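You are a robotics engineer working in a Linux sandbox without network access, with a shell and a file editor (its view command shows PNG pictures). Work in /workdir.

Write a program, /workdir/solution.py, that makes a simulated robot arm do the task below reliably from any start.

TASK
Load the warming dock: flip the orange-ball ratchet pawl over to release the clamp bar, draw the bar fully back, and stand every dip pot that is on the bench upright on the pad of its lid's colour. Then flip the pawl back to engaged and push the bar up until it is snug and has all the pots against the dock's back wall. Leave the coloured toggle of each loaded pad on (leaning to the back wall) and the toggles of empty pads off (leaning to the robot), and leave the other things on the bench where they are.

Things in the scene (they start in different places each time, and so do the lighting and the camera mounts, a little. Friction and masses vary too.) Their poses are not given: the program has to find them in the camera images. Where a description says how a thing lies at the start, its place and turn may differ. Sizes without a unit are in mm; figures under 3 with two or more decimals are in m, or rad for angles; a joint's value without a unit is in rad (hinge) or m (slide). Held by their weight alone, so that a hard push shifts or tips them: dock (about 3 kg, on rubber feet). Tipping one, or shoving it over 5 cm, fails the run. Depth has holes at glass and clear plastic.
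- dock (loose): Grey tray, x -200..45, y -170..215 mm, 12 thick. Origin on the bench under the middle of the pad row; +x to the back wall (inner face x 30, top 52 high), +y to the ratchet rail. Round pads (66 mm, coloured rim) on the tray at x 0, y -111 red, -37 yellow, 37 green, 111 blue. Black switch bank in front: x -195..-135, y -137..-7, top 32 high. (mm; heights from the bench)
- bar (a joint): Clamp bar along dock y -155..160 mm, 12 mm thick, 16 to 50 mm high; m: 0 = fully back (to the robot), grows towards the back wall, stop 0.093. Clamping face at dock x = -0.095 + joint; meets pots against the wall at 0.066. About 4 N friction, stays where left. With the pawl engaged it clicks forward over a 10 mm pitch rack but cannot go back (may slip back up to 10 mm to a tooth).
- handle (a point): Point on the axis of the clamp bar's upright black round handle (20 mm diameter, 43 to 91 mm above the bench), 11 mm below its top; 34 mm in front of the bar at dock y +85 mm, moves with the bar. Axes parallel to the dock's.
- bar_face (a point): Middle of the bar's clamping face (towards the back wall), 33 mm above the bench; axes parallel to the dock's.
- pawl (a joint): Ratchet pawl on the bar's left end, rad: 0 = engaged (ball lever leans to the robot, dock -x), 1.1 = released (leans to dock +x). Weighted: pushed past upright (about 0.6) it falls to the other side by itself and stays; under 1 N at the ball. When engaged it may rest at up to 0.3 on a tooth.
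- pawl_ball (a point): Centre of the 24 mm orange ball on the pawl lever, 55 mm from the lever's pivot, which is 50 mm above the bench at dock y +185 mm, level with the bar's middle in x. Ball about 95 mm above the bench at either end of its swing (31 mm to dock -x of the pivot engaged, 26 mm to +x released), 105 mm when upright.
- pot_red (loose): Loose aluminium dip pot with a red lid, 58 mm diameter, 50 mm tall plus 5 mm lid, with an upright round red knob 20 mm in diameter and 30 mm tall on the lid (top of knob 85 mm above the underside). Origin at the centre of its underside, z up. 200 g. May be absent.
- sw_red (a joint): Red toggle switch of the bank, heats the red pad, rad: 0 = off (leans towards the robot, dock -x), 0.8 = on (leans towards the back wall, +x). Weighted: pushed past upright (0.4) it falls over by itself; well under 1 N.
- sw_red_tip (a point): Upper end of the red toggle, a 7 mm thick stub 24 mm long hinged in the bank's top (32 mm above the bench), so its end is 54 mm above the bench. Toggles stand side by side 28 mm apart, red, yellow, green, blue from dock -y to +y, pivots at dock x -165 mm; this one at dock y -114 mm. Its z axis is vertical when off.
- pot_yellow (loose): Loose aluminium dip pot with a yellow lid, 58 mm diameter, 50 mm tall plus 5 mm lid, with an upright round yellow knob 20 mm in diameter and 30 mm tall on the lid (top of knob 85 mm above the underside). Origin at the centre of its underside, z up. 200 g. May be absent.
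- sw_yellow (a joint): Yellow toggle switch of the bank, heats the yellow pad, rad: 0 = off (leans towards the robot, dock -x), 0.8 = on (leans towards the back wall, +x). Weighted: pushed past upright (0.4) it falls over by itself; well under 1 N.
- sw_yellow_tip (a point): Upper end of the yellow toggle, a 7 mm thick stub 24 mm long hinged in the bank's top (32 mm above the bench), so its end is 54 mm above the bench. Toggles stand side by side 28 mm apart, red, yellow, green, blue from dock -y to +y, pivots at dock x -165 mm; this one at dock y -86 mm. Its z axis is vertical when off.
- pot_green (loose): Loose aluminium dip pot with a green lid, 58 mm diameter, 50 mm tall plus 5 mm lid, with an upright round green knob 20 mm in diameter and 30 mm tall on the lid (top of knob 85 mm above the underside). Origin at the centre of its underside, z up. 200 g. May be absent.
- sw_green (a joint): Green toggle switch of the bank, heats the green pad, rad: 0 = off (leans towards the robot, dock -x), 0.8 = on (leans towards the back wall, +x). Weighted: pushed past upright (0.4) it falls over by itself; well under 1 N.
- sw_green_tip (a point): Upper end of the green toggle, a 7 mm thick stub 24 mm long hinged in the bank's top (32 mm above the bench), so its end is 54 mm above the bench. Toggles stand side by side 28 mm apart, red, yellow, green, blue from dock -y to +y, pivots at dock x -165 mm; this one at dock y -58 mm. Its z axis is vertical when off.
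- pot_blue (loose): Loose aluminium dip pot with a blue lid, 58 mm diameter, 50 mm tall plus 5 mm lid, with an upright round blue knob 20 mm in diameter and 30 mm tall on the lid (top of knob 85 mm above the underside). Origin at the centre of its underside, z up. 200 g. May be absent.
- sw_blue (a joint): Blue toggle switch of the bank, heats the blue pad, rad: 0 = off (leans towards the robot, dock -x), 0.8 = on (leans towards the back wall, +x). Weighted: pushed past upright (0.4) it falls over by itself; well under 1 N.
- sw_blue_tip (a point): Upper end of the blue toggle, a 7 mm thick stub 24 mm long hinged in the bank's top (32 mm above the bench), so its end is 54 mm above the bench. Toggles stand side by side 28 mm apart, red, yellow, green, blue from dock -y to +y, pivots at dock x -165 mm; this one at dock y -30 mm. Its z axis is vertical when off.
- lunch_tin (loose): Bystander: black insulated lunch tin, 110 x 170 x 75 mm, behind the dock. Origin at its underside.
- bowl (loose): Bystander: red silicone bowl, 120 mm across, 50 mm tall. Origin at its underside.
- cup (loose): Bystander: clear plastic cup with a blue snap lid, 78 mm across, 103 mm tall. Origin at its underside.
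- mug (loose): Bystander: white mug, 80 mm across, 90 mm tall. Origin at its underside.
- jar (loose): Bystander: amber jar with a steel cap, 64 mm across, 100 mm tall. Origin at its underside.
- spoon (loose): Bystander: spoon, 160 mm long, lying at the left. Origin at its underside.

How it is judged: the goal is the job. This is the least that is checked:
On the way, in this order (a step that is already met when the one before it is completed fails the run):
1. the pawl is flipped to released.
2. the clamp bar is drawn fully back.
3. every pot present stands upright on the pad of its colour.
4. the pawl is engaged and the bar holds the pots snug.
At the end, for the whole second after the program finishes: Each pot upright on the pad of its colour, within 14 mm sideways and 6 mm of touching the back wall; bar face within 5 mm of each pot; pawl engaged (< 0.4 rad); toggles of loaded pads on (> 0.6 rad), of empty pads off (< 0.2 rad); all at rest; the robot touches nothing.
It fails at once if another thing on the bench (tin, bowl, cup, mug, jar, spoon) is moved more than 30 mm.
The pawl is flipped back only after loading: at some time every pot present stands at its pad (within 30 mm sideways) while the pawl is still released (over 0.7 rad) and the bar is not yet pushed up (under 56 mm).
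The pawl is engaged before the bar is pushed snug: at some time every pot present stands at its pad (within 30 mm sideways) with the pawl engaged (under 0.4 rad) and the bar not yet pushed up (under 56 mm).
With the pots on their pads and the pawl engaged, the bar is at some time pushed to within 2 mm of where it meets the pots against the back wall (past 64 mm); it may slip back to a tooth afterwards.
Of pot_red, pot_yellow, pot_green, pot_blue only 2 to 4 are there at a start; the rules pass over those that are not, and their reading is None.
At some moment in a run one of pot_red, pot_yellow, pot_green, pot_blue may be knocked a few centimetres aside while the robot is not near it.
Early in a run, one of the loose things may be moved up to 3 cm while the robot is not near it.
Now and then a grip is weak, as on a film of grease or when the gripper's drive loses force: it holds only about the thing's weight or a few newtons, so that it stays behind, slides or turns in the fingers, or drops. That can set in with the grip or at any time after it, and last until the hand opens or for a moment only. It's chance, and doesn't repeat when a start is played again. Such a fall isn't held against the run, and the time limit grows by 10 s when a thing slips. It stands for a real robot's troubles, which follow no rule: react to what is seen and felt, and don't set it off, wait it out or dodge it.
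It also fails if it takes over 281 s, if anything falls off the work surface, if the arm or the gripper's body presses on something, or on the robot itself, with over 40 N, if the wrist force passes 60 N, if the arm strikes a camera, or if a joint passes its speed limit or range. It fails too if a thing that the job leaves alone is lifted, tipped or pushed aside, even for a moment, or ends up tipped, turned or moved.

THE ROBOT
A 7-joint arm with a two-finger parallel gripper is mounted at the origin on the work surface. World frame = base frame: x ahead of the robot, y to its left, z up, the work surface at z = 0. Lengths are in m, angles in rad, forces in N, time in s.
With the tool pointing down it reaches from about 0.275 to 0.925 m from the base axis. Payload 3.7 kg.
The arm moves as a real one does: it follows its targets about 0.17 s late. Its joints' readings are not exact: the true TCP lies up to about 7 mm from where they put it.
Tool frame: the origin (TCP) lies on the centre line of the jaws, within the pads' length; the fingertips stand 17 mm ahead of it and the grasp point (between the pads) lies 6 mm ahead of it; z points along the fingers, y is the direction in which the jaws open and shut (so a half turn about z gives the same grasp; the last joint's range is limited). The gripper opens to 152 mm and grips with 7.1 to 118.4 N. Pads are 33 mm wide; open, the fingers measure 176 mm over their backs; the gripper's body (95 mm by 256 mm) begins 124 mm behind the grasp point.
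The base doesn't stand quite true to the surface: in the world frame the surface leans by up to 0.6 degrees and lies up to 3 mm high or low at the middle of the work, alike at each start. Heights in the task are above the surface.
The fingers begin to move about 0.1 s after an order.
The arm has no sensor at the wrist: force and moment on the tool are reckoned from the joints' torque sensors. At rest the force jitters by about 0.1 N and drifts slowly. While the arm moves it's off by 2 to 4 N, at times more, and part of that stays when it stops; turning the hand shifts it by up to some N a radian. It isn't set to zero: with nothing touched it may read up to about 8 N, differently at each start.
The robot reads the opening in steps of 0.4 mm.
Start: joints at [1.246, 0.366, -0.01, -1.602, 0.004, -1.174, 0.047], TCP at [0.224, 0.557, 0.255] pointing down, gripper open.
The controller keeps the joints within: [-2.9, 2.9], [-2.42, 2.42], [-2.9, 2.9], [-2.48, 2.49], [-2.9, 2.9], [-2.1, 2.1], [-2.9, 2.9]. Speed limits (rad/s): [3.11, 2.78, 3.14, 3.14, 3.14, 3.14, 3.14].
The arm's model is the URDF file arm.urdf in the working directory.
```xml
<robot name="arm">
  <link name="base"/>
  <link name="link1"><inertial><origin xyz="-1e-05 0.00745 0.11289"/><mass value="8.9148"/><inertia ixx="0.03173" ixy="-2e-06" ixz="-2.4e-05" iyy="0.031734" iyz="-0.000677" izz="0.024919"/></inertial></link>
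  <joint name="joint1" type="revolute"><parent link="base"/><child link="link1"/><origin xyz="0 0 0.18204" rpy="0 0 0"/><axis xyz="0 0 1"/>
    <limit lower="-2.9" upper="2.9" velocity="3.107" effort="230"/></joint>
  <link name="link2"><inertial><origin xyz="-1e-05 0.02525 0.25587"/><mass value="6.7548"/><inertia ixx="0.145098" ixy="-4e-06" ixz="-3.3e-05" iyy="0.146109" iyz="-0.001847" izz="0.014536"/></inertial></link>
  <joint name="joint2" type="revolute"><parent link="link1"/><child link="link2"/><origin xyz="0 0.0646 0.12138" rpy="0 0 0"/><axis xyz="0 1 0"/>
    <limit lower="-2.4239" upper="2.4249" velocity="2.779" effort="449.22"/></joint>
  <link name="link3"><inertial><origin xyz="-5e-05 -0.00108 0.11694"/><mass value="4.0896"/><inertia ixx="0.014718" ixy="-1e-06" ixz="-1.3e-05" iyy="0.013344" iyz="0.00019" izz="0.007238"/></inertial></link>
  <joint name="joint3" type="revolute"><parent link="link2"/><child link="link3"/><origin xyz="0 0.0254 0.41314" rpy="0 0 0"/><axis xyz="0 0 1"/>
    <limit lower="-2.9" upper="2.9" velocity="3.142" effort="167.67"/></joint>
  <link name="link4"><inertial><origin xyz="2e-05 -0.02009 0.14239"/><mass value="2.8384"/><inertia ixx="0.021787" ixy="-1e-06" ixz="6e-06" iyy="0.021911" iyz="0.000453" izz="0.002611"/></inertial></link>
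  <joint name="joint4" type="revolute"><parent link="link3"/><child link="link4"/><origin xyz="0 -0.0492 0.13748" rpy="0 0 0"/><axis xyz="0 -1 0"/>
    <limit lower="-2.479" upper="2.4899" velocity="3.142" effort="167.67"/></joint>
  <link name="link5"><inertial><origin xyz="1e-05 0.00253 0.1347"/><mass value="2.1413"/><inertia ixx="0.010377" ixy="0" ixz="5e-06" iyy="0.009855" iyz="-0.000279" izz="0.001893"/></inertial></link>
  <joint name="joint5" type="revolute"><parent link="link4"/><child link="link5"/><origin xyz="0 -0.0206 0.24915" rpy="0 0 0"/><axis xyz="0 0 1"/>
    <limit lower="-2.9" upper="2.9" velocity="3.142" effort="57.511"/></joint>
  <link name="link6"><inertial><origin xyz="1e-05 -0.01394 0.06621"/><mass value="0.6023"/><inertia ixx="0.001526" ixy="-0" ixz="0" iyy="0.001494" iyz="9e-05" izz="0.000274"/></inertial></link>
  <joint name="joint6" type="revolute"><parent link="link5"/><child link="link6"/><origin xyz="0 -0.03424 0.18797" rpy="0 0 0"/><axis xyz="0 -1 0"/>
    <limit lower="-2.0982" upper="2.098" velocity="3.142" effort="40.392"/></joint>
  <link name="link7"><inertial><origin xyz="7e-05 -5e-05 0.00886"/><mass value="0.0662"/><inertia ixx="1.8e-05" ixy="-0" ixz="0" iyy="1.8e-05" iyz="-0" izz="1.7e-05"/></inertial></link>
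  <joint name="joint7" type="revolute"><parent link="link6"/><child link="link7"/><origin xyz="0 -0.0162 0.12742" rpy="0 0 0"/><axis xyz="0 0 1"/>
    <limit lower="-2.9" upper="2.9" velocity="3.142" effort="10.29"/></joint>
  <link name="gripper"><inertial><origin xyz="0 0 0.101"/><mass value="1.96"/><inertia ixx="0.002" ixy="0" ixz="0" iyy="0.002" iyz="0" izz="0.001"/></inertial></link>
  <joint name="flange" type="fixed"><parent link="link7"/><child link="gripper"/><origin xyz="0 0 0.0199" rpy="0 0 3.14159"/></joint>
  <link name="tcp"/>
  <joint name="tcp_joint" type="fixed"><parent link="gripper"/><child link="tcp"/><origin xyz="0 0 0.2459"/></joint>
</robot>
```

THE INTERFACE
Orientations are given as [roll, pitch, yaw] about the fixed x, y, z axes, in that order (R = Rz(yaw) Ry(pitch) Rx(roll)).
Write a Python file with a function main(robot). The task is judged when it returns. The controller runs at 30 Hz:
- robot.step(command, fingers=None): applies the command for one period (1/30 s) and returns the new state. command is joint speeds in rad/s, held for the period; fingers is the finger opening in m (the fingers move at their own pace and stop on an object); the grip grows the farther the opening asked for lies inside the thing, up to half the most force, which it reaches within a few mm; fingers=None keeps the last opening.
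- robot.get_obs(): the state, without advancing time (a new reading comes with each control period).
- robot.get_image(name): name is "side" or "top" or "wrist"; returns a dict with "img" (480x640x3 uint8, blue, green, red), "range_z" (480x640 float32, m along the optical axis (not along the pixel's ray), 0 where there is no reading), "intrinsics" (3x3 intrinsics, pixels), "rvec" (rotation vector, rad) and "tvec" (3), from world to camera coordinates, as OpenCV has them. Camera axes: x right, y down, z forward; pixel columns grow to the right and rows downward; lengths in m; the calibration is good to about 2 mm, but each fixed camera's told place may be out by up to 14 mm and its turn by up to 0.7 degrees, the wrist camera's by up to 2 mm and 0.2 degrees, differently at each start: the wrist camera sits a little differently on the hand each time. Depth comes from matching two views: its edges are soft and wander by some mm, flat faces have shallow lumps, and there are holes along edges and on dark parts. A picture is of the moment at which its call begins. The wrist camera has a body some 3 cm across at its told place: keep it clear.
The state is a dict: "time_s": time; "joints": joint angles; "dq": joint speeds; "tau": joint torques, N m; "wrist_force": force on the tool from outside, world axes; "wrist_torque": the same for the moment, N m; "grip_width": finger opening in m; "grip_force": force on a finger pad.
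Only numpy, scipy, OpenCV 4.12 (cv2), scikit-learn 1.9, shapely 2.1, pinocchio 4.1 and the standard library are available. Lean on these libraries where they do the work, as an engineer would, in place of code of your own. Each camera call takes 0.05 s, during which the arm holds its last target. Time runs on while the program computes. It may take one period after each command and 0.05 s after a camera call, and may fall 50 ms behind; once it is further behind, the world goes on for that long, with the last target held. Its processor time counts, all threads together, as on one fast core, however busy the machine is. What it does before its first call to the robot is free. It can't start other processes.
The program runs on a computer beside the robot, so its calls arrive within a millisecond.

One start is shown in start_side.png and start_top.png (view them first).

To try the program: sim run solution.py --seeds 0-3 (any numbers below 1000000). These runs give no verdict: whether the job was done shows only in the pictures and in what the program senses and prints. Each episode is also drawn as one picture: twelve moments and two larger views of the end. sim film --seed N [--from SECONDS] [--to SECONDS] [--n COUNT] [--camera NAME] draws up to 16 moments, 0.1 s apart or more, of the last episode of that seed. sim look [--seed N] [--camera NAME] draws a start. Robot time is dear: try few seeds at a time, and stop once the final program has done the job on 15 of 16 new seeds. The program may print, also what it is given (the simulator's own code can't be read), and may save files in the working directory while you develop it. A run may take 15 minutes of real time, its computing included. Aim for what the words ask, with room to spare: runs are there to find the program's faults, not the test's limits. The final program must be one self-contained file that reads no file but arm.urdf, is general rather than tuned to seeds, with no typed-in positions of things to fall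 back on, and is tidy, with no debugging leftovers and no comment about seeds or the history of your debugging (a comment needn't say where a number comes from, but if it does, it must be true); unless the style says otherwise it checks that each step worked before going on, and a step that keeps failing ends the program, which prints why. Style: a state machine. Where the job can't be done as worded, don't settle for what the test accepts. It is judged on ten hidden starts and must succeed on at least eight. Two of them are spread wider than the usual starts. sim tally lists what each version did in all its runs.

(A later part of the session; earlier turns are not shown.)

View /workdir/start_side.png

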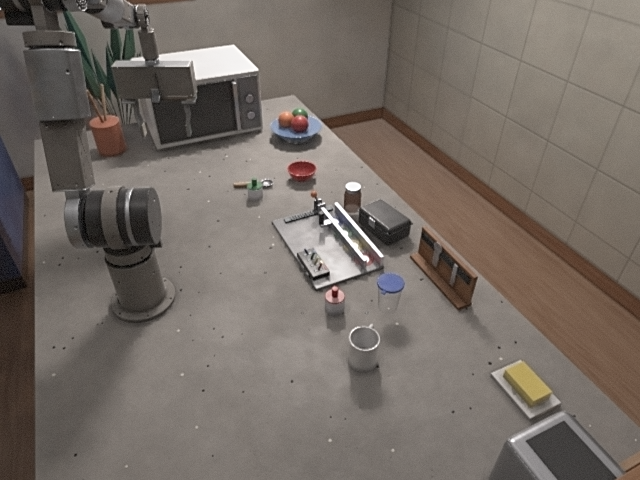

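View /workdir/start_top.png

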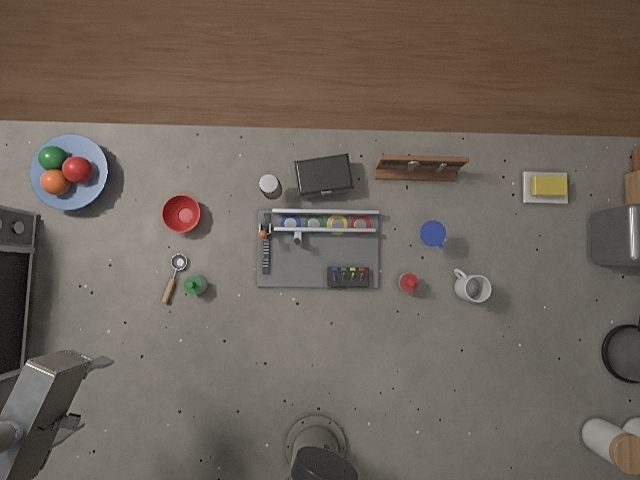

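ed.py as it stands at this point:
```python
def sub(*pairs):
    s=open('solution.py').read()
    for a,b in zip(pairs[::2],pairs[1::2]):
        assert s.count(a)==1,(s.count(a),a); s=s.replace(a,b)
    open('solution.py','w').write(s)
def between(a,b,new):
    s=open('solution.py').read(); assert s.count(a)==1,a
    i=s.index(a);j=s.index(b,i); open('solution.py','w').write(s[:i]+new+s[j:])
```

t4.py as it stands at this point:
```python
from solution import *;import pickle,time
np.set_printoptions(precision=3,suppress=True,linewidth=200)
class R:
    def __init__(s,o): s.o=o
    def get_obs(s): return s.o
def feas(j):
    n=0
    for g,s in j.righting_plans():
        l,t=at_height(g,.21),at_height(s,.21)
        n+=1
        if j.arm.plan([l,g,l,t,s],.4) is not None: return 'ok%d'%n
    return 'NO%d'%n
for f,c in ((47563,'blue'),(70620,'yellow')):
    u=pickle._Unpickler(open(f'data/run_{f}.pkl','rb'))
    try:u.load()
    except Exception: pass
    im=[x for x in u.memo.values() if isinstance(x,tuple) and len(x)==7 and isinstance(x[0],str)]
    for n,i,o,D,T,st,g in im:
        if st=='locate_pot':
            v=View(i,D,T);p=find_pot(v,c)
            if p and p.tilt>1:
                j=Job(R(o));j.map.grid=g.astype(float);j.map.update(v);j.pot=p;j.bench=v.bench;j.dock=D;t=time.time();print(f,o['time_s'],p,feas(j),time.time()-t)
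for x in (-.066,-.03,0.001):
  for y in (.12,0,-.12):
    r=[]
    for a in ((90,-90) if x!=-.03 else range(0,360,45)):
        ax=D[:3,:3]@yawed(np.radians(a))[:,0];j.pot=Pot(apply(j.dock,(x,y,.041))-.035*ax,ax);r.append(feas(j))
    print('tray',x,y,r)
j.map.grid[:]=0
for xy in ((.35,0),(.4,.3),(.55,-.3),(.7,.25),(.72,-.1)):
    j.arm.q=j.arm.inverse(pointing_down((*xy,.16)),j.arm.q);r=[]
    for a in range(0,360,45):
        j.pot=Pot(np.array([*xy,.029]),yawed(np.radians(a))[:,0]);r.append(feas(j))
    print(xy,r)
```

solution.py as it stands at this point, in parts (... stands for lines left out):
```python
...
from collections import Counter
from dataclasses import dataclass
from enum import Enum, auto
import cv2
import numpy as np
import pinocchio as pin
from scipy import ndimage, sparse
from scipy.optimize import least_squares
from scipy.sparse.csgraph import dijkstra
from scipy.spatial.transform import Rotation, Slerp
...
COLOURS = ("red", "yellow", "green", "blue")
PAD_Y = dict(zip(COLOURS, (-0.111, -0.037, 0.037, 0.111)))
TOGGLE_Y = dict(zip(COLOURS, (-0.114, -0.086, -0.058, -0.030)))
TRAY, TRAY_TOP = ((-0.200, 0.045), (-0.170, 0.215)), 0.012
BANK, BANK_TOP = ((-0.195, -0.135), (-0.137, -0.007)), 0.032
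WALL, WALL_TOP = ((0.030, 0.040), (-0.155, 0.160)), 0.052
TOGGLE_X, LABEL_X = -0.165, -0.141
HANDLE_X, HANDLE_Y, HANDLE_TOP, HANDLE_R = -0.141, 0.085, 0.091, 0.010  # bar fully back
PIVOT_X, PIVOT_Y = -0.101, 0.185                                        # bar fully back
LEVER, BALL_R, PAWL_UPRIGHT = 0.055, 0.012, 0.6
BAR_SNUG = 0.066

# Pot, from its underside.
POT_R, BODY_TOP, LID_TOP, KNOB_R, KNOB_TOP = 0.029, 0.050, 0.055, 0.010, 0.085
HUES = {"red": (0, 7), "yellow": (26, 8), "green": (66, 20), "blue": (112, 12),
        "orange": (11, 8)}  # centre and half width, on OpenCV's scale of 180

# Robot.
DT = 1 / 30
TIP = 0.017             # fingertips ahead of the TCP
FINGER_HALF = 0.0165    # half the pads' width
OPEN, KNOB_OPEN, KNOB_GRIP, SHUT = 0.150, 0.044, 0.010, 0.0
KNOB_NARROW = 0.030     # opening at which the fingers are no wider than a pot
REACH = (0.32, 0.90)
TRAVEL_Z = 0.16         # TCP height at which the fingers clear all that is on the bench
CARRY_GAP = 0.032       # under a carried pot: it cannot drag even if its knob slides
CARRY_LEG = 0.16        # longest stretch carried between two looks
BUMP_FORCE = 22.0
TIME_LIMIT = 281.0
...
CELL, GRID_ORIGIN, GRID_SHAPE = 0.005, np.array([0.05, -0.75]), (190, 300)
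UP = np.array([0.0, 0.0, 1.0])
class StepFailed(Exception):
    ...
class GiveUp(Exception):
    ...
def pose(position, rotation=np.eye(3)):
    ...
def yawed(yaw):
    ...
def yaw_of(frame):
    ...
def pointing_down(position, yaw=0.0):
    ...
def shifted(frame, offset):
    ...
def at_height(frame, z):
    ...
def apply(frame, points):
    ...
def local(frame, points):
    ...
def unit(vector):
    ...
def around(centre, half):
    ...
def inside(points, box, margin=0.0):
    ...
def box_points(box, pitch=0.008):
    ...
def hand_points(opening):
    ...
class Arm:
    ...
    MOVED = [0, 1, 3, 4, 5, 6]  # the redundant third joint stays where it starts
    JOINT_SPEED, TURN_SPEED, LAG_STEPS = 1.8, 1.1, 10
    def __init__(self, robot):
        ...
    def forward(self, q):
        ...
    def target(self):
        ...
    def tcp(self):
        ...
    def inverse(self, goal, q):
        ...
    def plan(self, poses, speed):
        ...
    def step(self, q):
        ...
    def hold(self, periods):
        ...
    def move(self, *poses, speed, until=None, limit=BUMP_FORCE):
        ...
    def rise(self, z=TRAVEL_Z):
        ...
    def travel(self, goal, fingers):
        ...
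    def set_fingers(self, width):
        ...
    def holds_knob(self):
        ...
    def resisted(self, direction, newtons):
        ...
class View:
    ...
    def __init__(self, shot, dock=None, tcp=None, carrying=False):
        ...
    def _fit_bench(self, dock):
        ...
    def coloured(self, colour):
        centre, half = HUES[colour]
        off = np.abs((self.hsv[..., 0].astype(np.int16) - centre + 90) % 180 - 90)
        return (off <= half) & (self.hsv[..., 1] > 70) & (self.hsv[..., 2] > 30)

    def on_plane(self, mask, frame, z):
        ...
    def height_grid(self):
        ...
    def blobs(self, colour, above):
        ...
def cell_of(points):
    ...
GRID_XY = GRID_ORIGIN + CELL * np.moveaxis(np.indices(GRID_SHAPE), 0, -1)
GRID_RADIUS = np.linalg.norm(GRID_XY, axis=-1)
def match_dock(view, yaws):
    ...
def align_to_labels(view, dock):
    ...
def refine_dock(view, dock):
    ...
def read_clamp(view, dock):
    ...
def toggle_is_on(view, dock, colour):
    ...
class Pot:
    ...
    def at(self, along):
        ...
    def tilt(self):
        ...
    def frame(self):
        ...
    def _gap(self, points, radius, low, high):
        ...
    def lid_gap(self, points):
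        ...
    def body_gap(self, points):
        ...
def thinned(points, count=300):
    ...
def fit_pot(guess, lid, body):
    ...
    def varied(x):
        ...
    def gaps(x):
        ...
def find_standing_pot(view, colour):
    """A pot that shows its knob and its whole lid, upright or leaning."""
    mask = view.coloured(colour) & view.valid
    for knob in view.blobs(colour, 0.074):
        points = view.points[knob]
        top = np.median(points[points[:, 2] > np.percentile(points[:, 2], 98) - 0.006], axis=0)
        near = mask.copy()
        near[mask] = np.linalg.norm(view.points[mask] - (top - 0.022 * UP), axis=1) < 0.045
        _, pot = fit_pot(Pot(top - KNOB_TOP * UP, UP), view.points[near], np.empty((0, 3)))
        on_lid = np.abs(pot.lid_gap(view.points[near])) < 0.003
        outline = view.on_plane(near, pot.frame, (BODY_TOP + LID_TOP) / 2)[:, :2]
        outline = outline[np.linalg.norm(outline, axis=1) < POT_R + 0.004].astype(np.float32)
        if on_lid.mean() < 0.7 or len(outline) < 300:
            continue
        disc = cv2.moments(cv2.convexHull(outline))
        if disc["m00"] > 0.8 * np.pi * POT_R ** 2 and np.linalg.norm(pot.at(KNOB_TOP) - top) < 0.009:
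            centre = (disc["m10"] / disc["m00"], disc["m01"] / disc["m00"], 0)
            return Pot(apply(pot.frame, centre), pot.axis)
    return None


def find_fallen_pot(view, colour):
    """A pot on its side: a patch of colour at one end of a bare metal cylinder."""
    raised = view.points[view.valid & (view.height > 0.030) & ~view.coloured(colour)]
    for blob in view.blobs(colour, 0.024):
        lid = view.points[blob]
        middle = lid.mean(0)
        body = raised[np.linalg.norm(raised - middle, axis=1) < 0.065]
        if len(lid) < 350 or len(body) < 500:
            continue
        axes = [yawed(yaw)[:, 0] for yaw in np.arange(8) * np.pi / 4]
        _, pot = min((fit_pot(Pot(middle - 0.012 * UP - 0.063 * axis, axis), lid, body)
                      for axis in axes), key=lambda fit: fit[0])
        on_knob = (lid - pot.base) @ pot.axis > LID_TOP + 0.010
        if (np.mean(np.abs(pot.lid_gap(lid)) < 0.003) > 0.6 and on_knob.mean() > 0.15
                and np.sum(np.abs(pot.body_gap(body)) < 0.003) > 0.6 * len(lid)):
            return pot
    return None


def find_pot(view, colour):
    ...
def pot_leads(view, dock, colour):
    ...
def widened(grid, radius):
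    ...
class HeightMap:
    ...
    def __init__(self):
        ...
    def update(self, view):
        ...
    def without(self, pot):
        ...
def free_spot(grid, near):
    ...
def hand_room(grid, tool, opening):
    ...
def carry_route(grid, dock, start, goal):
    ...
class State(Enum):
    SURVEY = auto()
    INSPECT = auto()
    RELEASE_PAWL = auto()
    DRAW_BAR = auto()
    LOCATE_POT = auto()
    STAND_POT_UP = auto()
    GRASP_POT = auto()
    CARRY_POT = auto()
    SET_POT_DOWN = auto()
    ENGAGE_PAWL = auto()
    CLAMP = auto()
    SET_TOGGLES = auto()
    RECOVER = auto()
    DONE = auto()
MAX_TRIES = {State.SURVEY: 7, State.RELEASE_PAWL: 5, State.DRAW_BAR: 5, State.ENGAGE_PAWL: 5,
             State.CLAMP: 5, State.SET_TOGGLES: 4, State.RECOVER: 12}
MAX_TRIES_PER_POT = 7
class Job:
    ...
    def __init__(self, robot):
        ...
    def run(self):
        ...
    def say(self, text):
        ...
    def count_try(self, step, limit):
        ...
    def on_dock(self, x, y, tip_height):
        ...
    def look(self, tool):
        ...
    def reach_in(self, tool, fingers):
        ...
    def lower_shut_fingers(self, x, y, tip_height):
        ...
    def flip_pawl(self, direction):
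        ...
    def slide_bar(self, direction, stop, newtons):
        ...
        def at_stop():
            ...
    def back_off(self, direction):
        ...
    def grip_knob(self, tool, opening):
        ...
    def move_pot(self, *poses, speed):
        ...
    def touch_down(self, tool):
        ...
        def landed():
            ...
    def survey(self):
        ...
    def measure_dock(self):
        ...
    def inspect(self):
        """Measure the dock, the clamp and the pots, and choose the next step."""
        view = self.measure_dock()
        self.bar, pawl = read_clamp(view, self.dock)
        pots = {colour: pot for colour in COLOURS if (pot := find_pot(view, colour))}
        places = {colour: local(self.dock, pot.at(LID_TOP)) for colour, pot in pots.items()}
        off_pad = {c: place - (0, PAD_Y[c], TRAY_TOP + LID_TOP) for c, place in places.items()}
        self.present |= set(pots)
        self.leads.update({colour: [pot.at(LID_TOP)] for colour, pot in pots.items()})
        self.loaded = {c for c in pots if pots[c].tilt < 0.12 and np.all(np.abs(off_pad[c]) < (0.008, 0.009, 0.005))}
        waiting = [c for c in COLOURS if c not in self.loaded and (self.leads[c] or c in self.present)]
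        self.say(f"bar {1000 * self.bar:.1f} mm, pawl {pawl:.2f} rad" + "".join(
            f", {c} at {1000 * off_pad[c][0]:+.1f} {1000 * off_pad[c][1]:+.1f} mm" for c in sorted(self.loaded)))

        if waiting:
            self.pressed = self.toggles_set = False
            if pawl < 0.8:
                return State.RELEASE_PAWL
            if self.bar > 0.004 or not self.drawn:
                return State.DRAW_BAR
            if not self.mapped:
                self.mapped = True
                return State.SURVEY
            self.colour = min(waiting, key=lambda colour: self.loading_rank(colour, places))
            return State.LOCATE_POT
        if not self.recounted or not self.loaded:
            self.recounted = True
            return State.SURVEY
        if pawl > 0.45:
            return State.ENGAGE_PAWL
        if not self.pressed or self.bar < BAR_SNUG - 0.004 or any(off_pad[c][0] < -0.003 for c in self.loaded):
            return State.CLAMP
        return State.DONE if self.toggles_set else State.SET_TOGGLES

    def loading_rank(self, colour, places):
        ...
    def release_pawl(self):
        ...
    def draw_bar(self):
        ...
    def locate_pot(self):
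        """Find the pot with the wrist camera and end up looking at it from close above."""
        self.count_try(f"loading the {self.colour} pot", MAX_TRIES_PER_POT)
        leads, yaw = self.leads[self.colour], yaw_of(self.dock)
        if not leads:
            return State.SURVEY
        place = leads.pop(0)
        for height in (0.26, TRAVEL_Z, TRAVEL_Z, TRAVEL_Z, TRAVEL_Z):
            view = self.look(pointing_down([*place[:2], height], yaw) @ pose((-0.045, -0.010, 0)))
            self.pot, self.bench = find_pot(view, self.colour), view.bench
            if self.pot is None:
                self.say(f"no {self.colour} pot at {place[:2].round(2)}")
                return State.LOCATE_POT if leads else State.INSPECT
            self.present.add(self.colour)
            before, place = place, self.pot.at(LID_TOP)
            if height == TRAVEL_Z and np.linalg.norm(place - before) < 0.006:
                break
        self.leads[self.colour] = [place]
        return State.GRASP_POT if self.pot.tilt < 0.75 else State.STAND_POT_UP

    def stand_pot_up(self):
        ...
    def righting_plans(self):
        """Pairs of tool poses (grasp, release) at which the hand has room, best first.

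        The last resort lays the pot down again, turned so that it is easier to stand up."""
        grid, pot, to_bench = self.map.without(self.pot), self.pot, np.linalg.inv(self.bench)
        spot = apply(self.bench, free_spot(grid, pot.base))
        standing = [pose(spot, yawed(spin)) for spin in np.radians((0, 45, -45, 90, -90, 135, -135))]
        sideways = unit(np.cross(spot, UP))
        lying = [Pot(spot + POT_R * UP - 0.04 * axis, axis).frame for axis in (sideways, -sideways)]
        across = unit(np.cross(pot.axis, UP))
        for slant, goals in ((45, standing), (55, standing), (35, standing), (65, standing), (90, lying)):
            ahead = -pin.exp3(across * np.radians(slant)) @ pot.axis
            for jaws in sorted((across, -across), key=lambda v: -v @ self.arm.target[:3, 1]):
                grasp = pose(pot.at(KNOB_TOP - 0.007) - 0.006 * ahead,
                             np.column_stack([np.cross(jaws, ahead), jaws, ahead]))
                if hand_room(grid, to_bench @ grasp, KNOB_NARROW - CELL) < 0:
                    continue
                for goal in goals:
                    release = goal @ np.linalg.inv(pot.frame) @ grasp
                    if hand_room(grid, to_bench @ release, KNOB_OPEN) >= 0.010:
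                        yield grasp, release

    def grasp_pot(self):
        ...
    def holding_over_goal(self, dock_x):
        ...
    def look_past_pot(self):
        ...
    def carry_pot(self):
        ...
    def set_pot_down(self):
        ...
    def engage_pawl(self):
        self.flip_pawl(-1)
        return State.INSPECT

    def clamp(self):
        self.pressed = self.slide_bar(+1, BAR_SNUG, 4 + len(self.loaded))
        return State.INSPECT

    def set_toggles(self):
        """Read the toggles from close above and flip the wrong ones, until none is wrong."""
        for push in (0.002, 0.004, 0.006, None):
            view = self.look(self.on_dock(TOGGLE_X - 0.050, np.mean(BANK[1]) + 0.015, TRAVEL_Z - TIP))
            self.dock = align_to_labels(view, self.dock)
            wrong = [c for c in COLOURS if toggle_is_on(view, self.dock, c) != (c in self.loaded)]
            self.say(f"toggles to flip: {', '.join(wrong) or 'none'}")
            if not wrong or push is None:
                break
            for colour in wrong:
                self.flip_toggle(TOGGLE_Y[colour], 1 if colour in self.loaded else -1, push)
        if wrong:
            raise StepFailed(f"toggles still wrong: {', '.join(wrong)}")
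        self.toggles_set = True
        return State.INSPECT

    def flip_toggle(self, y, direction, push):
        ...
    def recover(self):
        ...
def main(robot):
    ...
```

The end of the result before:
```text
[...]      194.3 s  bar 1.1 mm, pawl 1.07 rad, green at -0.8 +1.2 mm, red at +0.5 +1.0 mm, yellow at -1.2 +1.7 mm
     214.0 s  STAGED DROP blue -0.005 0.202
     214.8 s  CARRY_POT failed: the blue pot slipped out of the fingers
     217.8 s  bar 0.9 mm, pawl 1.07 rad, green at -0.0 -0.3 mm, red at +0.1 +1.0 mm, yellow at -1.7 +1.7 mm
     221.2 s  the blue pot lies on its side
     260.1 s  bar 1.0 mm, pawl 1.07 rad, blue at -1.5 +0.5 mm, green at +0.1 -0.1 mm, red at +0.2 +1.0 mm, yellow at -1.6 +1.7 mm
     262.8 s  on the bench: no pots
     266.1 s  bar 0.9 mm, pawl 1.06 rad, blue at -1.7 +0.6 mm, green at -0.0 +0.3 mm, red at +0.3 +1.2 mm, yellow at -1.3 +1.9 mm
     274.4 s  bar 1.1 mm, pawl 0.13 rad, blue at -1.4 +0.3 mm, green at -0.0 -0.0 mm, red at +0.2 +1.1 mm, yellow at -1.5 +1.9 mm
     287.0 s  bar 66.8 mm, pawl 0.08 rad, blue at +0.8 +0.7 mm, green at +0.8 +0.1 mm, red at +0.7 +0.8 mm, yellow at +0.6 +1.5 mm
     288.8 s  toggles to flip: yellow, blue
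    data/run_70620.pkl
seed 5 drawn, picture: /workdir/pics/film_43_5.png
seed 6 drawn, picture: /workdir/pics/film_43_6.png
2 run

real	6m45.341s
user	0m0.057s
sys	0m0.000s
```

```bash
cd /workdir; python3 - <<'E'
from ed import *
sub('''        sideways = unit(np.cross(spot, UP))
        lying = [Pot(spot + POT_R * UP - 0.04 * axis, axis).frame for axis in (sideways, -sideways)]
''','''        outwards = np.arctan2(spot[1], spot[0]) - np.arctan2(pot.axis[1], pot.axis[0])
        level = Pot(np.zeros(3), unit(pot.axis * (1, 1, 0))).frame @ pose(-UP * KNOB_TOP / 2)
        lying = [pose(spot + POT_R * UP, yawed(outwards + side)) @ level for side in (np.pi / 2, -np.pi / 2)]
''','''        _, pot = fit_pot(Pot(top - KNOB_TOP''','''        if near.sum() < 300:
            continue
        _, pot = fit_pot(Pot(top - KNOB_TOP''')
E
OMP_NUM_THREADS=1 python3 t4.py | tail -14
cat > t5.py <<'E'
from solution import *;import pickle,glob
np.set_printoptions(precision=3,suppress=True,linewidth=200)
S={c:[] for c in COLOURS+('orange',)};TG=[]
for f in sorted(glob.glob('data/run_*')):
    im=pickle.load(open(f,'rb'))
    if f.endswith('pkl'): im=im[1]
    for n,i,o,D,T,st,g in im:
        if st not in('inspect','locate_pot','set_toggles'): continue
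        v=View(i,D,T)
        if st=='set_toggles':
            E=align_to_labels(v,D)
            for c in COLOURS:
                s=v.on_plane(v.coloured(c),E,.044);s=s[inside(s,(around(TOGGLE_X,.017),around(TOGGLE_Y[c],.012)))];TG.append((round((s[:,0].mean()-TOGGLE_X)*1e3,1),len(s)))
            continue
        if st=='inspect':
            m=v.valid&inside(local(D,v.points),((-.16,.05),(.17,.2),(.1,.115)))
            if m.sum()>50:h=v.hsv[m].astype(int);S['orange'].append([v.coloured('orange')[m].mean(),*np.percentile(h[:,0],(5,95)),np.percentile(h[:,1],10),0])
        for c in COLOURS:
            p=find_standing_pot(v,c)
            if p:
                L=local(p.frame,v.points);m=v.valid&(np.hypot(L[...,0],L[...,1])<.026)&(L[...,2]>.052);h=v.hsv[m].astype(int)
                S[c].append([v.coloured(c)[m].mean(),*np.percentile((h[:,0]+20)%180-20,(5,95)),np.percentile(h[:,1],10),p.tilt])
for c in S: a=np.array(S[c]);print(c,len(a),a.min(0),np.percentile(a,5,0),np.percentile(a,95,0),a.max(0))
a=np.array(TG);print(np.sort(a[:,0]),a[:,1].min())
E
OMP_NUM_THREADS=1 python3 t5.py
```

```text
red 48 [ 0.999  0.     0.    93.     0.001] [  1.      0.      0.    110.7     0.004] [  1.     0.     1.   148.44   0.25] [  1.      0.      1.    151.      0.376]
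yellow 75 [  1.   21.   22.  107.1   0. ] [  1.     21.     22.    113.7     0.002] [  1.     25.     26.    122.3     0.017] [  1.     26.     26.    125.      0.023]
green 73 [ 0.948 63.    65.    72.     0.001] [ 0.971 63.    65.    75.6    0.003] [  1.     65.     66.    100.      0.021] [  1.     66.     67.    105.      0.023]
blue 58 [  1.    111.    112.    104.      0.002] [  1.    111.    112.    113.1     0.005] [  1.   113.   114.   141.15   0.02] [  1.    113.    114.    144.      0.028]
orange 80 [  0.98   7.     9.   104.     0.  ] [  0.99   7.98   9.   108.99   0.  ] [  1.  10.  11. 124.   0.] [  1.   10.8  12.  133.    0. ]
[-6.  -5.9 -5.6 -5.6 -5.3 -5.2 -5.2 -5.1 -5.1 -5.  -5.  -4.9 -4.9 -4.8 -4.8 -4.7 -4.6 -4.4 -4.3  4.8  4.9  4.9  5.   5.   5.   5.2  5.2  5.2  5.4  5.4  5.4  5.4  5.5  5.5  5.6  5.6  5.6  5.6  5.6
  5.6  5.7  5.9  6.1  6.1] 95.0
Traceback (most recent call last):
  File "/workdir/t4.py", line 27, in <module>
    ax=D[:3,:3]@yawed(np.radians(a))[:,0];j.pot=Pot(apply(j.dock,(x,y,.041))-.035*ax,ax);r.append(feas(j))
       ^
NameError: name 'D' is not defined. Did you mean: 'DT'?
```

```bash
cd /workdir; cp solution.py prev.py; python3 - <<'E'
from ed import *
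between("HUES = {","\n# Robot.",'''
# Paints: hue and its half width on OpenCV's scale of 180, and least saturation.
PAINTS = {"red": (0, 6, 60), "yellow": (24, 8, 65), "green": (65, 18, 45), "blue": (113, 12, 60),
          "orange": (10, 7, 65)}
''')
sub('''        centre, half = HUES[colour]
        off = np.abs((self.hsv[..., 0].astype(np.int16) - centre + 90) % 180 - 90)
        return (off <= half) & (self.hsv[..., 1] > 70) & (self.hsv[..., 2] > 30)
''','''        centre, half, least = PAINTS[colour]
        hue, saturation, value = np.moveaxis(self.hsv.astype(np.int32), -1, 0)
        off = np.abs((hue - centre + 90) % 180 - 90)
        return (off <= half) & (saturation > least) & (saturation * value > 12 * 255)
''')
E
sed -i 's#data/run_{f}#old/run_{f}#' t4.py; OMP_NUM_THREADS=1 python3 t4.py | tail -14;OMP_NUM_THREADS=1 python3 t5.py
cat > t6.py <<'E'
import solution as A, prev as B, pickle,glob,numpy as np
d=[];e=[]
for f in sorted(glob.glob('data/run_*')):
    im=pickle.load(open(f,'rb'))
    if f.endswith('pkl'): im=im[1]
    for n,i,o,D,T,st,g in im:
        if st not in('inspect','locate_pot'): continue
        a,b=A.View(i,D,T),B.View(i,D,T)
        for c in A.COLOURS:
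            p,q=A.find_pot(a,c),B.find_pot(b,c)
            if p and q: d.append(np.linalg.norm(p.at(.055)-q.at(.055)))
            elif p or q: print(f,o['time_s'],st,c,p,q)
            if p and p.tilt>.1: print('tilted',f,o['time_s'],st,c,round(p.tilt,2))
        if st=='inspect' and o['time_s']>6: e.append(np.linalg.norm(A.refine_dock(a,D)[:3,3]-B.refine_dock(b,D)[:3,3]))
print(np.percentile(d,(50,95,100))*1e3,np.percentile(e,(50,95,100))*1e3)
E
OMP_NUM_THREADS=1 python3 t6.py
```

```text
tray -0.066 0.12 ['ok1', 'ok1']
tray -0.066 0 ['ok1', 'ok1']
tray -0.066 -0.12 ['ok1', 'ok1']
tray -0.03 0.12 ['ok1', 'ok2', 'NO0', 'ok1', 'ok1', 'NO0', 'ok1', 'ok1']
tray -0.03 0 ['NO0', 'NO0', 'ok1', 'ok1', 'ok1', 'ok2', 'ok1', 'ok1']
tray -0.03 -0.12 ['NO0', 'ok1', 'ok1', 'ok1', 'ok1', 'ok1', 'ok1', 'NO0']
tray 0.001 0.12 ['ok1', 'ok1']
tray 0.001 0 ['ok1', 'ok1']
tray 0.001 -0.12 ['ok1', 'ok1']
(0.35, 0) ['ok2', 'ok1', 'ok8', 'NO60', 'NO60', 'NO60', 'ok1', 'ok3']
(0.4, 0.3) ['ok3', 'ok2', 'ok1', 'ok1', 'ok57', 'ok57', 'ok1', 'ok1']
(0.55, -0.3) ['ok16', 'ok1', 'ok1', 'ok57', 'ok1', 'ok1', 'ok1', 'ok46']
(0.7, 0.25) ['ok57', 'ok57', 'ok1', 'ok1', 'ok10', 'ok2', 'ok1', 'ok15']
(0.72, -0.1) ['ok57', 'ok15', 'ok1', 'ok3', 'ok57', 'ok1', 'ok1', 'ok45']
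red 48 [ 1.     0.     0.    93.     0.002] [  1.      0.      0.    110.7     0.004] [  1.      0.      1.    148.3     0.242] [  1.      0.      1.    151.      0.369]
yellow 75 [  1.     21.     22.    108.      0.001] [  1.     21.     22.    113.7     0.003] [  1.     25.     26.    122.3     0.018] [  1.     26.     26.    125.      0.026]
green 73 [ 0.994 63.    65.    72.     0.002] [ 1.    63.    65.    74.6    0.003] [ 1.    65.    66.    99.4    0.016] [  1.     66.     67.    105.      0.019]
blue 58 [  1.    111.    112.    104.      0.001] [  1.    111.    112.    113.1     0.003] [  1.    113.    114.    141.15    0.021] [  1.    113.    114.    144.      0.029]
orange 80 [  0.988   7.      9.    104.      0.   ] [  0.992   7.98    9.    108.99    0.   ] [  1.  10.  11. 124.   0.] [  1.   10.8  12.  133.    0. ]
[-5.6 -5.6 -5.6 -5.5 -5.3 -5.3 -5.2 -5.2 -5.  -5.  -4.9 -4.9 -4.8 -4.8 -4.8 -4.8 -4.7 -4.7 -4.3  4.9  5.   5.1  5.1  5.2  5.2  5.2  5.3  5.3  5.3  5.3  5.3  5.4  5.5  5.5  5.5  5.5  5.5  5.5  5.7
  5.7  5.7  5.8  6.2  6.8] 195.0
tilted data/run_47563.pkl.1 85.3583 inspect blue 1.56
tilted data/run_47563.pkl.1 87.05 locate_pot blue 1.56
tilted data/run_47563.pkl.1 88.6833 locate_pot blue 1.57
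tilted data/run_63286.pkl 22.4 locate_pot red 1.56
data/run_63286.pkl 22.4 locate_pot yellow Pot(base=array([ 0.4748405 , -0.08656108, -0.01856732]), axis=array([-0.17741488, -0.02788456,  0.98374103])) None
tilted data/run_63286.pkl 22.4 locate_pot yellow 0.18
tilted data/run_63286.pkl 23.9833 locate_pot red 1.56
data/run_63286.pkl 44.675 locate_pot yellow Pot(base=array([ 0.47977627, -0.09144187, -0.01815324]), axis=array([-0.17066875, -0.04178015,  0.98444228])) None
tilted data/run_63286.pkl 44.675 locate_pot yellow 0.18
data/run_63286.pkl 44.675 locate_pot green Pot(base=array([ 0.4721858 , -0.06744628, -0.02261993]), axis=array([-1.00968112e-03,  9.72865955e-04,  9.99999017e-01])) None
data/run_63286.pkl 46.1583 locate_pot green Pot(base=array([ 0.4720621, -0.0507634, -0.023119 ]), axis=array([0.01819801, 0.01381918, 0.9997389 ])) None
tilted data/run_70620.pkl.0 46.725 locate_pot yellow 1.58
tilted data/run_70620.pkl.0 48.55 locate_pot yellow 1.58
tilted data/run_70620.pkl.1 112.0167 inspect green 1.57
tilted data/run_70620.pkl.1 113.6833 locate_pot green 1.57
tilted data/run_70620.pkl.1 115.3083 locate_pot green 1.57
tilted data/run_70620.pkl.2 176.325 inspect red 0.36
tilted data/run_70620.pkl.2 178.25 locate_pot red 0.37
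tilted data/run_70620.pkl.2 179.7333 locate_pot red 0.37
tilted data/run_70620.pkl.3 217.8417 inspect blue 1.56
tilted data/run_70620.pkl.3 219.5667 locate_pot blue 1.57
tilted data/run_70620.pkl.3 221.1917 locate_pot blue 1.56
[0.21623248 0.7566922  1.65000258] [0.07007399 0.18182431 0.24349796]
```

```bash
cd /workdir; python3 - <<'E'
from ed import *
sub('''        if (np.mean(np.abs(pot.lid_gap(lid)) < 0.003) > 0.6 and on_knob.mean() > 0.15
''','''        rests = pot.tilt > FALLEN_TILT and 0.024 < local(view.bench, pot.at(BODY_TOP / 2))[2] < 0.065
        if (rests and np.mean(np.abs(pot.lid_gap(lid)) < 0.003) > 0.6 and on_knob.mean() > 0.15
''',"self.pot.tilt < 0.75","self.pot.tilt < FALLEN_TILT",
"0.029, 0.050, 0.055, 0.010, 0.085\n","0.029, 0.050, 0.055, 0.010, 0.085\nFALLEN_TILT = 0.75\n",
'''        pots = {colour: pot for colour in COLOURS if (pot := find_pot(view, colour))}
''','''        pots = {colour: pot for colour in COLOURS
                if (pot := (find_pot if colour in self.present else find_standing_pot)(view, colour))}
''')
E
OMP_NUM_THREADS=1 python3 t6.py | grep -v tilted; sed -n '/^class Job/,$p' solution.py
```

```text
[0.21623248 0.7566922  1.65000258] [0.07007399 0.18182431 0.24349796]
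class Job:
    """One method per state; each returns the next state or raises StepFailed."""

    def __init__(self, robot):
        self.robot, self.arm, self.map = robot, Arm(robot), HeightMap()
        self.park = self.arm.target     # the start pose leaves the top camera's view free
        self.tries = Counter()
        self.dock = self.bar = None     # the dock's pose and the bar's travel, as last seen
        self.leads = {}                 # colour -> places at which to look for that pot
        self.present = set()            # pots that the wrist camera has confirmed
        self.loaded = set()             # pots that stand on their pads
        self.colour = self.pot = None   # the pot being handled
        self.bench = None               # the bench's surface by that pot
        self.in_hand = None             # its underside in the tool frame
        self.lay_by = None              # where it is to wait if its pad is blocked
        self.hemmed_in = None           # a fallen pot that must wait for room
        self.mapped = self.recounted = False    # bench surveyed before, and after, loading
        self.drawn = self.pressed = False       # bar felt at its back stop, and on the pots
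        self.toggles_set = False

    def run(self):
        state = State.SURVEY
        while state is not State.DONE:
            if state in MAX_TRIES:
                self.count_try(state.name, MAX_TRIES[state])
            if self.arm.obs["time_s"] > TIME_LIMIT + 10 * self.tries[State.RECOVER.name]:
                raise GiveUp(f"out of time before {state.name}")
            try:
                state = getattr(self, state.name.lower())()
            except StepFailed as failure:
                self.say(f"{state.name} failed: {failure}")
                state = State.RECOVER
        self.say(f"done: {', '.join(sorted(self.loaded))} loaded, clamped and switched on")

    def say(self, text):
        print(f"{self.arm.obs['time_s']:6.1f} s  {text}")

    def count_try(self, step, limit):
        self.tries[step] += 1
        if self.tries[step] > limit:
            raise GiveUp(f"{step} has not worked in {limit} tries")

    # Shared motions.

    def on_dock(self, x, y, tip_height):
        """The tool pointing down with its fingertips at a point of the dock."""
        return self.dock @ pointing_down((x, y, tip_height + TIP))

    def look(self, tool):
        """Take a wrist picture from a tool pose, or from as near to it as the arm reaches."""
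        radius = np.hypot(*tool[:2, 3])
        self.arm.travel(shifted(tool, tool[:3, 3] * (1, 1, 0) * (np.clip(radius, *REACH) / radius - 1)), OPEN)
        self.arm.hold(8)
        view = View(self.robot.get_image("wrist"), self.dock, self.arm.tcp)
        self.map.update(view)
        return view

    def reach_in(self, tool, fingers):
        """Come down to a pose, slowly and along the tool's axis for the last stretch."""
        approach = shifted(tool, -0.035 * tool[:3, 2])
        self.arm.travel(at_height(approach, max(TRAVEL_Z, approach[2, 3])), fingers)
        self.arm.move(approach, speed=0.12)
        if self.arm.move(tool, speed=0.04, until=self.arm.resisted(-UP, 8)):
            raise StepFailed("the fingers landed on something")

    def lower_shut_fingers(self, x, y, tip_height):
        self.reach_in(self.on_dock(x, y, tip_height), SHUT)

    def flip_pawl(self, direction):
        """Push the ball past upright along the dock's x with the side of the shut fingers."""
        pivot, tip_height = PIVOT_X + self.bar, 0.083
        self.lower_shut_fingers(pivot - direction * (0.040 + BALL_R + FINGER_HALF), PIVOT_Y, tip_height)
        end = pivot + direction * (0.014 - BALL_R - FINGER_HALF)
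        self.arm.move(self.on_dock(end, PIVOT_Y, tip_height + 0.006), speed=0.05)

    def slide_bar(self, direction, stop, newtons):
        """Push the handle until the bar is at its stop and the force has risen by newtons.

        The dock slides under little more force than the bar does, so the stroke is
        bounded, and made with the side of the fingers, which cannot drag the dock
        sideways. Returns whether the stop was felt."""
        tip_height, ahead = 0.062, direction * self.dock[:3, 0]
        x = HANDLE_X - direction * (HANDLE_R + FINGER_HALF)
        near, beyond = (self.on_dock(x + stop + direction * d, HANDLE_Y, tip_height) for d in (-0.008, 0.012))
        self.lower_shut_fingers(x + self.bar - direction * 0.009, HANDLE_Y, tip_height)
        jammed = self.arm.move(near, speed=0.035, until=self.arm.resisted(ahead, 16), limit=30)
        resists = self.arm.resisted(ahead, newtons)

        def at_stop():
            return resists() and direction * (local(self.dock, self.arm.tcp[:3, 3])[0] - x - stop) > 0

        felt = not jammed and self.arm.move(beyond, speed=0.006, until=at_stop, limit=30)
        self.back_off(direction)
        return felt

    def back_off(self, direction):
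        """Leave what was pushed along the dock's x, so as not to brush it on the way up."""
        self.arm.move(shifted(self.arm.target, -direction * 0.010 * self.dock[:3, 0]),
                      speed=0.04, limit=2 * BUMP_FORCE)

    def grip_knob(self, tool, opening):
        self.reach_in(tool, opening)
        self.arm.set_fingers(KNOB_GRIP)
        if not self.arm.holds_knob():
            raise StepFailed(f"missed the {self.colour} pot's knob")

    def move_pot(self, *poses, speed):
        """Move with the pot in hand, stopping if it leaves the fingers."""
        try:
            if self.arm.move(*poses, speed=speed, until=lambda: not self.arm.holds_knob()):
                raise StepFailed(f"the {self.colour} pot slipped out of the fingers")
        finally:
            self.leads[self.colour] = [self.arm.tcp[:3, 3]]

    def touch_down(self, tool):
        """Lower the pot until it stands, expected at the given tool pose, and let go."""
        along = unit(tool[:3, 3] - self.arm.target[:3, 3] - 0.005 * UP)
        pressing = self.arm.resisted(-UP, 6)

        def landed():
            return pressing() or not self.arm.holds_knob()

        if not self.arm.move(shifted(tool, -0.004 * along), speed=0.015, until=landed):
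            self.arm.move(shifted(tool, 0.007 * along), speed=0.007, until=landed)
        self.arm.set_fingers(KNOB_OPEN)

    # States.

    def survey(self):
        """Find the dock and whatever looks like a pot with the top camera."""
        if self.dock is not None:
            self.arm.travel(self.park, OPEN)
        view = View(self.robot.get_image("top"))
        dock = match_dock(view, np.radians(np.arange(-60, 61, 2)))
        if self.bar is None:
            self.dock = pose([*dock[:2, 3], 0], yawed(yaw_of(dock)))
        else:  # the dock as the wrist camera measured it corrects the top camera's offset
            view.points[..., :2] += self.dock[:2, 3] - dock[:2, 3]
        self.map.update(view)
        self.leads = {colour: pot_leads(view, self.dock, colour) for colour in COLOURS}
        self.say(f"on the bench: {', '.join(c for c in COLOURS if self.leads[c]) or 'no pots'}")
        return State.INSPECT

    def measure_dock(self):
        """Look at the whole dock, aiming again if it is not where it was expected."""
        for _ in range(3):
            view, expected = self.look(self.on_dock(-0.122, 0.010, 0.265)), self.dock
            self.dock = match_dock(view, yaw_of(expected) + np.radians(np.arange(-8, 9, 2)))
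            if np.abs(local(expected, self.dock[:3, 3])).max() < 0.012:
                break
        self.dock = refine_dock(view, self.dock)
        return view

    def inspect(self):
        """Measure the dock, the clamp and the pots, and choose the next step."""
        view = self.measure_dock()
        self.bar, pawl = read_clamp(view, self.dock)
        pots = {colour: pot for colour in COLOURS
                if (pot := (find_pot if colour in self.present else find_standing_pot)(view, colour))}
        places = {colour: local(self.dock, pot.at(LID_TOP)) for colour, pot in pots.items()}
        off_pad = {c: place - (0, PAD_Y[c], TRAY_TOP + LID_TOP) for c, place in places.items()}
        self.present |= set(pots)
        self.leads.update({colour: [pot.at(LID_TOP)] for colour, pot in pots.items()})
        self.loaded = {c for c in pots if pots[c].tilt < 0.12 and np.all(np.abs(off_pad[c]) < (0.008, 0.009, 0.005))}
        waiting = [c for c in COLOURS if c not in self.loaded and (self.leads[c] or c in self.present)]
        self.say(f"bar {1000 * self.bar:.1f} mm, pawl {pawl:.2f} rad" + "".join(
            f", {c} at {1000 * off_pad[c][0]:+.1f} {1000 * off_pad[c][1]:+.1f} mm" for c in sorted(self.loaded)))

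        if waiting:
            self.pressed = self.toggles_set = False
            if pawl < 0.8:
                return State.RELEASE_PAWL
            if self.bar > 0.004 or not self.drawn:
                return State.DRAW_BAR
            if not self.mapped:
                self.mapped = True
                return State.SURVEY
            self.colour = min(waiting, key=lambda colour: self.loading_rank(colour, places))
            return State.LOCATE_POT
        if not self.recounted or not self.loaded:
            self.recounted = True
            return State.SURVEY
        if pawl > 0.45:
            return State.ENGAGE_PAWL
        if not self.pressed or self.bar < BAR_SNUG - 0.004 or any(off_pad[c][0] < -0.003 for c in self.loaded):
            return State.CLAMP
        return State.DONE if self.toggles_set else State.SET_TOGGLES

    def loading_rank(self, colour, places):
        """Free pads come first, then strays on the tray, then inner pads, then far pads."""
        blocked = any(np.hypot(x, y - PAD_Y[colour]) < 2 * POT_R + 0.004
                      for other, (x, y, _) in places.items() if other != colour)
        stray = colour in places and inside(places[colour], TRAY, POT_R)
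        side = np.sign(local(self.dock, self.leads[colour][0])[1]) if self.leads[colour] else 0
        return colour == self.hemmed_in, blocked, not stray, abs(PAD_Y[colour]), side * PAD_Y[colour]

    def release_pawl(self):
        self.flip_pawl(+1)
        return State.INSPECT

    def draw_bar(self):
        self.drawn = self.slide_bar(-1, 0.0, 4)
        return State.INSPECT

    def locate_pot(self):
        """Find the pot with the wrist camera and end up looking at it from close above."""
        self.count_try(f"loading the {self.colour} pot", MAX_TRIES_PER_POT)
        leads, yaw = self.leads[self.colour], yaw_of(self.dock)
        if not leads:
            return State.SURVEY
        place = leads.pop(0)
        for height in (0.26, TRAVEL_Z, TRAVEL_Z, TRAVEL_Z, TRAVEL_Z):
            view = self.look(pointing_down([*place[:2], height], yaw) @ pose((-0.045, -0.010, 0)))
            self.pot, self.bench = find_pot(view, self.colour), view.bench
            if self.pot is None:
                self.say(f"no {self.colour} pot at {place[:2].round(2)}")
                return State.LOCATE_POT if leads else State.INSPECT
            self.present.add(self.colour)
            before, place = place, self.pot.at(LID_TOP)
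            if height == TRAVEL_Z and np.linalg.norm(place - before) < 0.006:
                break
        self.leads[self.colour] = [place]
        return State.GRASP_POT if self.pot.tilt < FALLEN_TILT else State.STAND_POT_UP

    def stand_pot_up(self):
        """Take a fallen pot's knob at a slant, turn it upright and stand it on a free spot."""
        self.say(f"the {self.colour} pot lies on its side")
        start = self.arm.target
        for grasp, release in self.righting_plans():
            lifted, turned = at_height(grasp, 0.21), at_height(release, 0.21)
            if self.arm.plan([lifted, grasp, lifted, turned, release], 0.4) is not None:
                self.grip_knob(grasp, KNOB_NARROW)
                self.move_pot(lifted, speed=0.12)
                self.move_pot(turned, speed=0.2)
                self.move_pot(shifted(release, 0.035 * UP), speed=0.12)
                self.touch_down(release)
                self.arm.move(turned, lifted, start, speed=0.2)
                return State.LOCATE_POT
        self.hemmed_in = self.colour
        raise StepFailed(f"no room to stand the {self.colour} pot up")

    def righting_plans(self):
        """Pairs of tool poses (grasp, release) at which the hand has room, best first.

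        The last resort lays the pot down again, turned so that it is easier to stand up."""
        grid, pot, to_bench = self.map.without(self.pot), self.pot, np.linalg.inv(self.bench)
        spot = apply(self.bench, free_spot(grid, pot.base))
        standing = [pose(spot, yawed(spin)) for spin in np.radians((0, 45, -45, 90, -90, 135, -135))]
        outwards = np.arctan2(spot[1], spot[0]) - np.arctan2(pot.axis[1], pot.axis[0])
        level = Pot(np.zeros(3), unit(pot.axis * (1, 1, 0))).frame @ pose(-UP * KNOB_TOP / 2)
        lying = [pose(spot + POT_R * UP, yawed(outwards + side)) @ level for side in (np.pi / 2, -np.pi / 2)]
        across = unit(np.cross(pot.axis, UP))
        for slant, goals in ((45, standing), (55, standing), (35, standing), (65, standing), (90, lying)):
            ahead = -pin.exp3(across * np.radians(slant)) @ pot.axis
            for jaws in sorted((across, -across), key=lambda v: -v @ self.arm.target[:3, 1]):
                grasp = pose(pot.at(KNOB_TOP - 0.007) - 0.006 * ahead,
                             np.column_stack([np.cross(jaws, ahead), jaws, ahead]))
                if hand_room(grid, to_bench @ grasp, KNOB_NARROW - CELL) < 0:
                    continue
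                for goal in goals:
                    release = goal @ np.linalg.inv(pot.frame) @ grasp
                    if hand_room(grid, to_bench @ release, KNOB_OPEN) >= 0.010:
                        yield grasp, release

    def grasp_pot(self):
        """Grip the knob along the pot's axis, turned so that the fingers have most room."""
        grid, pot = self.map.without(self.pot), self.pot
        if pot.tilt < 0.06:
            pot = Pot(pot.at(LID_TOP) - LID_TOP * self.bench[:3, 2], self.bench[:3, 2])
        tools = [pot.frame @ pointing_down(UP * (LID_TOP + 0.005 + TIP), yaw_of(self.dock) + turn)
                 for turn in np.radians((0, 30, -30, 60, -60, 90, -90))]
        tool = max(tools, key=lambda t: hand_room(grid, np.linalg.inv(self.bench) @ t, KNOB_OPEN))
        self.grip_knob(tool, KNOB_OPEN)
        self.in_hand = local(self.arm.tcp, pot.base) * (1, 0, 1)
        self.map.grid, self.lay_by = grid, None
        self.move_pot(shifted(tool, (CARRY_GAP + 0.004) * UP), speed=0.05)
        return State.CARRY_POT

    def holding_over_goal(self, dock_x):
        """The tool pose that stands the pot in line with its pad at dock_x, or on its lay-by."""
        if self.lay_by is None:
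            return self.dock @ pointing_down((dock_x, PAD_Y[self.colour], TRAY_TOP)) @ pose(-self.in_hand)
        return pointing_down(self.lay_by, yaw_of(self.dock)) @ pose(-self.in_hand)

    def look_past_pot(self):
        """Take a wrist picture, and allow for a pot that has slid down in the fingers."""
        view = View(self.robot.get_image("wrist"), self.dock, self.arm.tcp, carrying=True)
        self.map.update(view)
        points = local(self.arm.tcp, view.points[view.carried & view.coloured(self.colour)])
        lid = points[np.hypot(*(points - self.in_hand)[:, :2].T) > KNOB_R + 0.006]
        if len(lid) > 30 and (sag := np.median(lid[:, 2]) + LID_TOP - self.in_hand[2]) > 0.003:
            self.say(f"the {self.colour} pot has slid {1000 * sag:.0f} mm in the fingers")
            self.in_hand[2] += sag
        return view

    def carry_pot(self):
        """Look, plan and carry the pot one leg, to level ground within the camera's sight."""
        view = self.look_past_pot()
        held, pad = self.arm.target, apply(self.dock, (-0.008, PAD_Y[self.colour], 0))
        on_pad = self.map.grid[np.linalg.norm(GRID_XY - pad[:2], axis=-1) < POT_R]
        if self.lay_by is None and np.sum(on_pad > 0.045) > 5:
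            self.say(f"the {self.colour} pad is blocked")
            self.lay_by = apply(view.bench, free_spot(self.map.grid, held[:3, 3]))
        end = self.holding_over_goal(-0.016)
        route = carry_route(self.map.grid, self.dock, held[:3, 3], end[:3, 3])
        route[:, 2] = apply(view.bench, route)[:, 2] + self.in_hand[2]
        covered = np.r_[0, np.cumsum(np.linalg.norm(np.diff(route[:, :2], axis=0), axis=1))]
        on_dock = local(self.dock, route)
        level = inside(on_dock, (TRAY[0], around(0, 0.150))) | ~inside(on_dock, TRAY, 0.020)
        stops = np.flatnonzero(level & (covered > 0.03) & (covered <= CARRY_LEG))
        last = covered[-1] <= CARRY_LEG or not len(stops)
        leg = route if last else route[:stops[-1] + 1]
        self.move_pot(*map(pointing_down, leg, np.linspace(yaw_of(held), yaw_of(end), len(leg))), speed=0.17)
        return State.SET_POT_DOWN if last else State.CARRY_POT

    def set_pot_down(self):
        """Come down at a slant, nearing the back wall only at the end."""
        self.look_past_pot()
        self.touch_down(self.holding_over_goal(-0.002))
        return State.INSPECT

    def engage_pawl(self):
        self.flip_pawl(-1)
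        return State.INSPECT

    def clamp(self):
        self.pressed = self.slide_bar(+1, BAR_SNUG, 4 + len(self.loaded))
        return State.INSPECT

    def set_toggles(self):
        """Read the toggles from close above and flip the wrong ones, until none is wrong."""
        for push in (0.002, 0.004, 0.006, None):
            view = self.look(self.on_dock(TOGGLE_X - 0.050, np.mean(BANK[1]) + 0.015, TRAVEL_Z - TIP))
            self.dock = align_to_labels(view, self.dock)
            wrong = [c for c in COLOURS if toggle_is_on(view, self.dock, c) != (c in self.loaded)]
            self.say(f"toggles to flip: {', '.join(wrong) or 'none'}")
            if not wrong or push is None:
                break
            for colour in wrong:
                self.flip_toggle(TOGGLE_Y[colour], 1 if colour in self.loaded else -1, push)
        if wrong:
            raise StepFailed(f"toggles still wrong: {', '.join(wrong)}")
        self.toggles_set = True
        return State.INSPECT

    def flip_toggle(self, y, direction, push):
        """Sweep the side of the shut fingers to a little past the toggle's pivot."""
        tip_height = BANK_TOP + 0.015
        self.lower_shut_fingers(TOGGLE_X - direction * (0.021 + FINGER_HALF), y, tip_height)
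        self.arm.move(self.on_dock(TOGGLE_X + direction * (push - FINGER_HALF), y, tip_height), speed=0.03,
                      until=self.arm.resisted(direction * self.dock[:3, 0], 7))
        self.back_off(direction)

    def recover(self):
        """Stand down a pot that is still in hand, let go and back off."""
        if self.arm.fingers == KNOB_GRIP:
            if self.arm.holds_knob():
                self.arm.move(at_height(self.arm.target, LID_TOP), speed=0.01,
                              until=self.arm.resisted(-UP, 6), limit=2 * BUMP_FORCE)
            self.arm.set_fingers(KNOB_OPEN)
        self.arm.rise()
        return State.SURVEY if self.bar is None else State.INSPECT


def main(robot):
    cv2.setNumThreads(1)
    job = Job(robot)
    try:
        job.run()
    except GiveUp as reason:
        job.say(f"giving up: {reason}")
```

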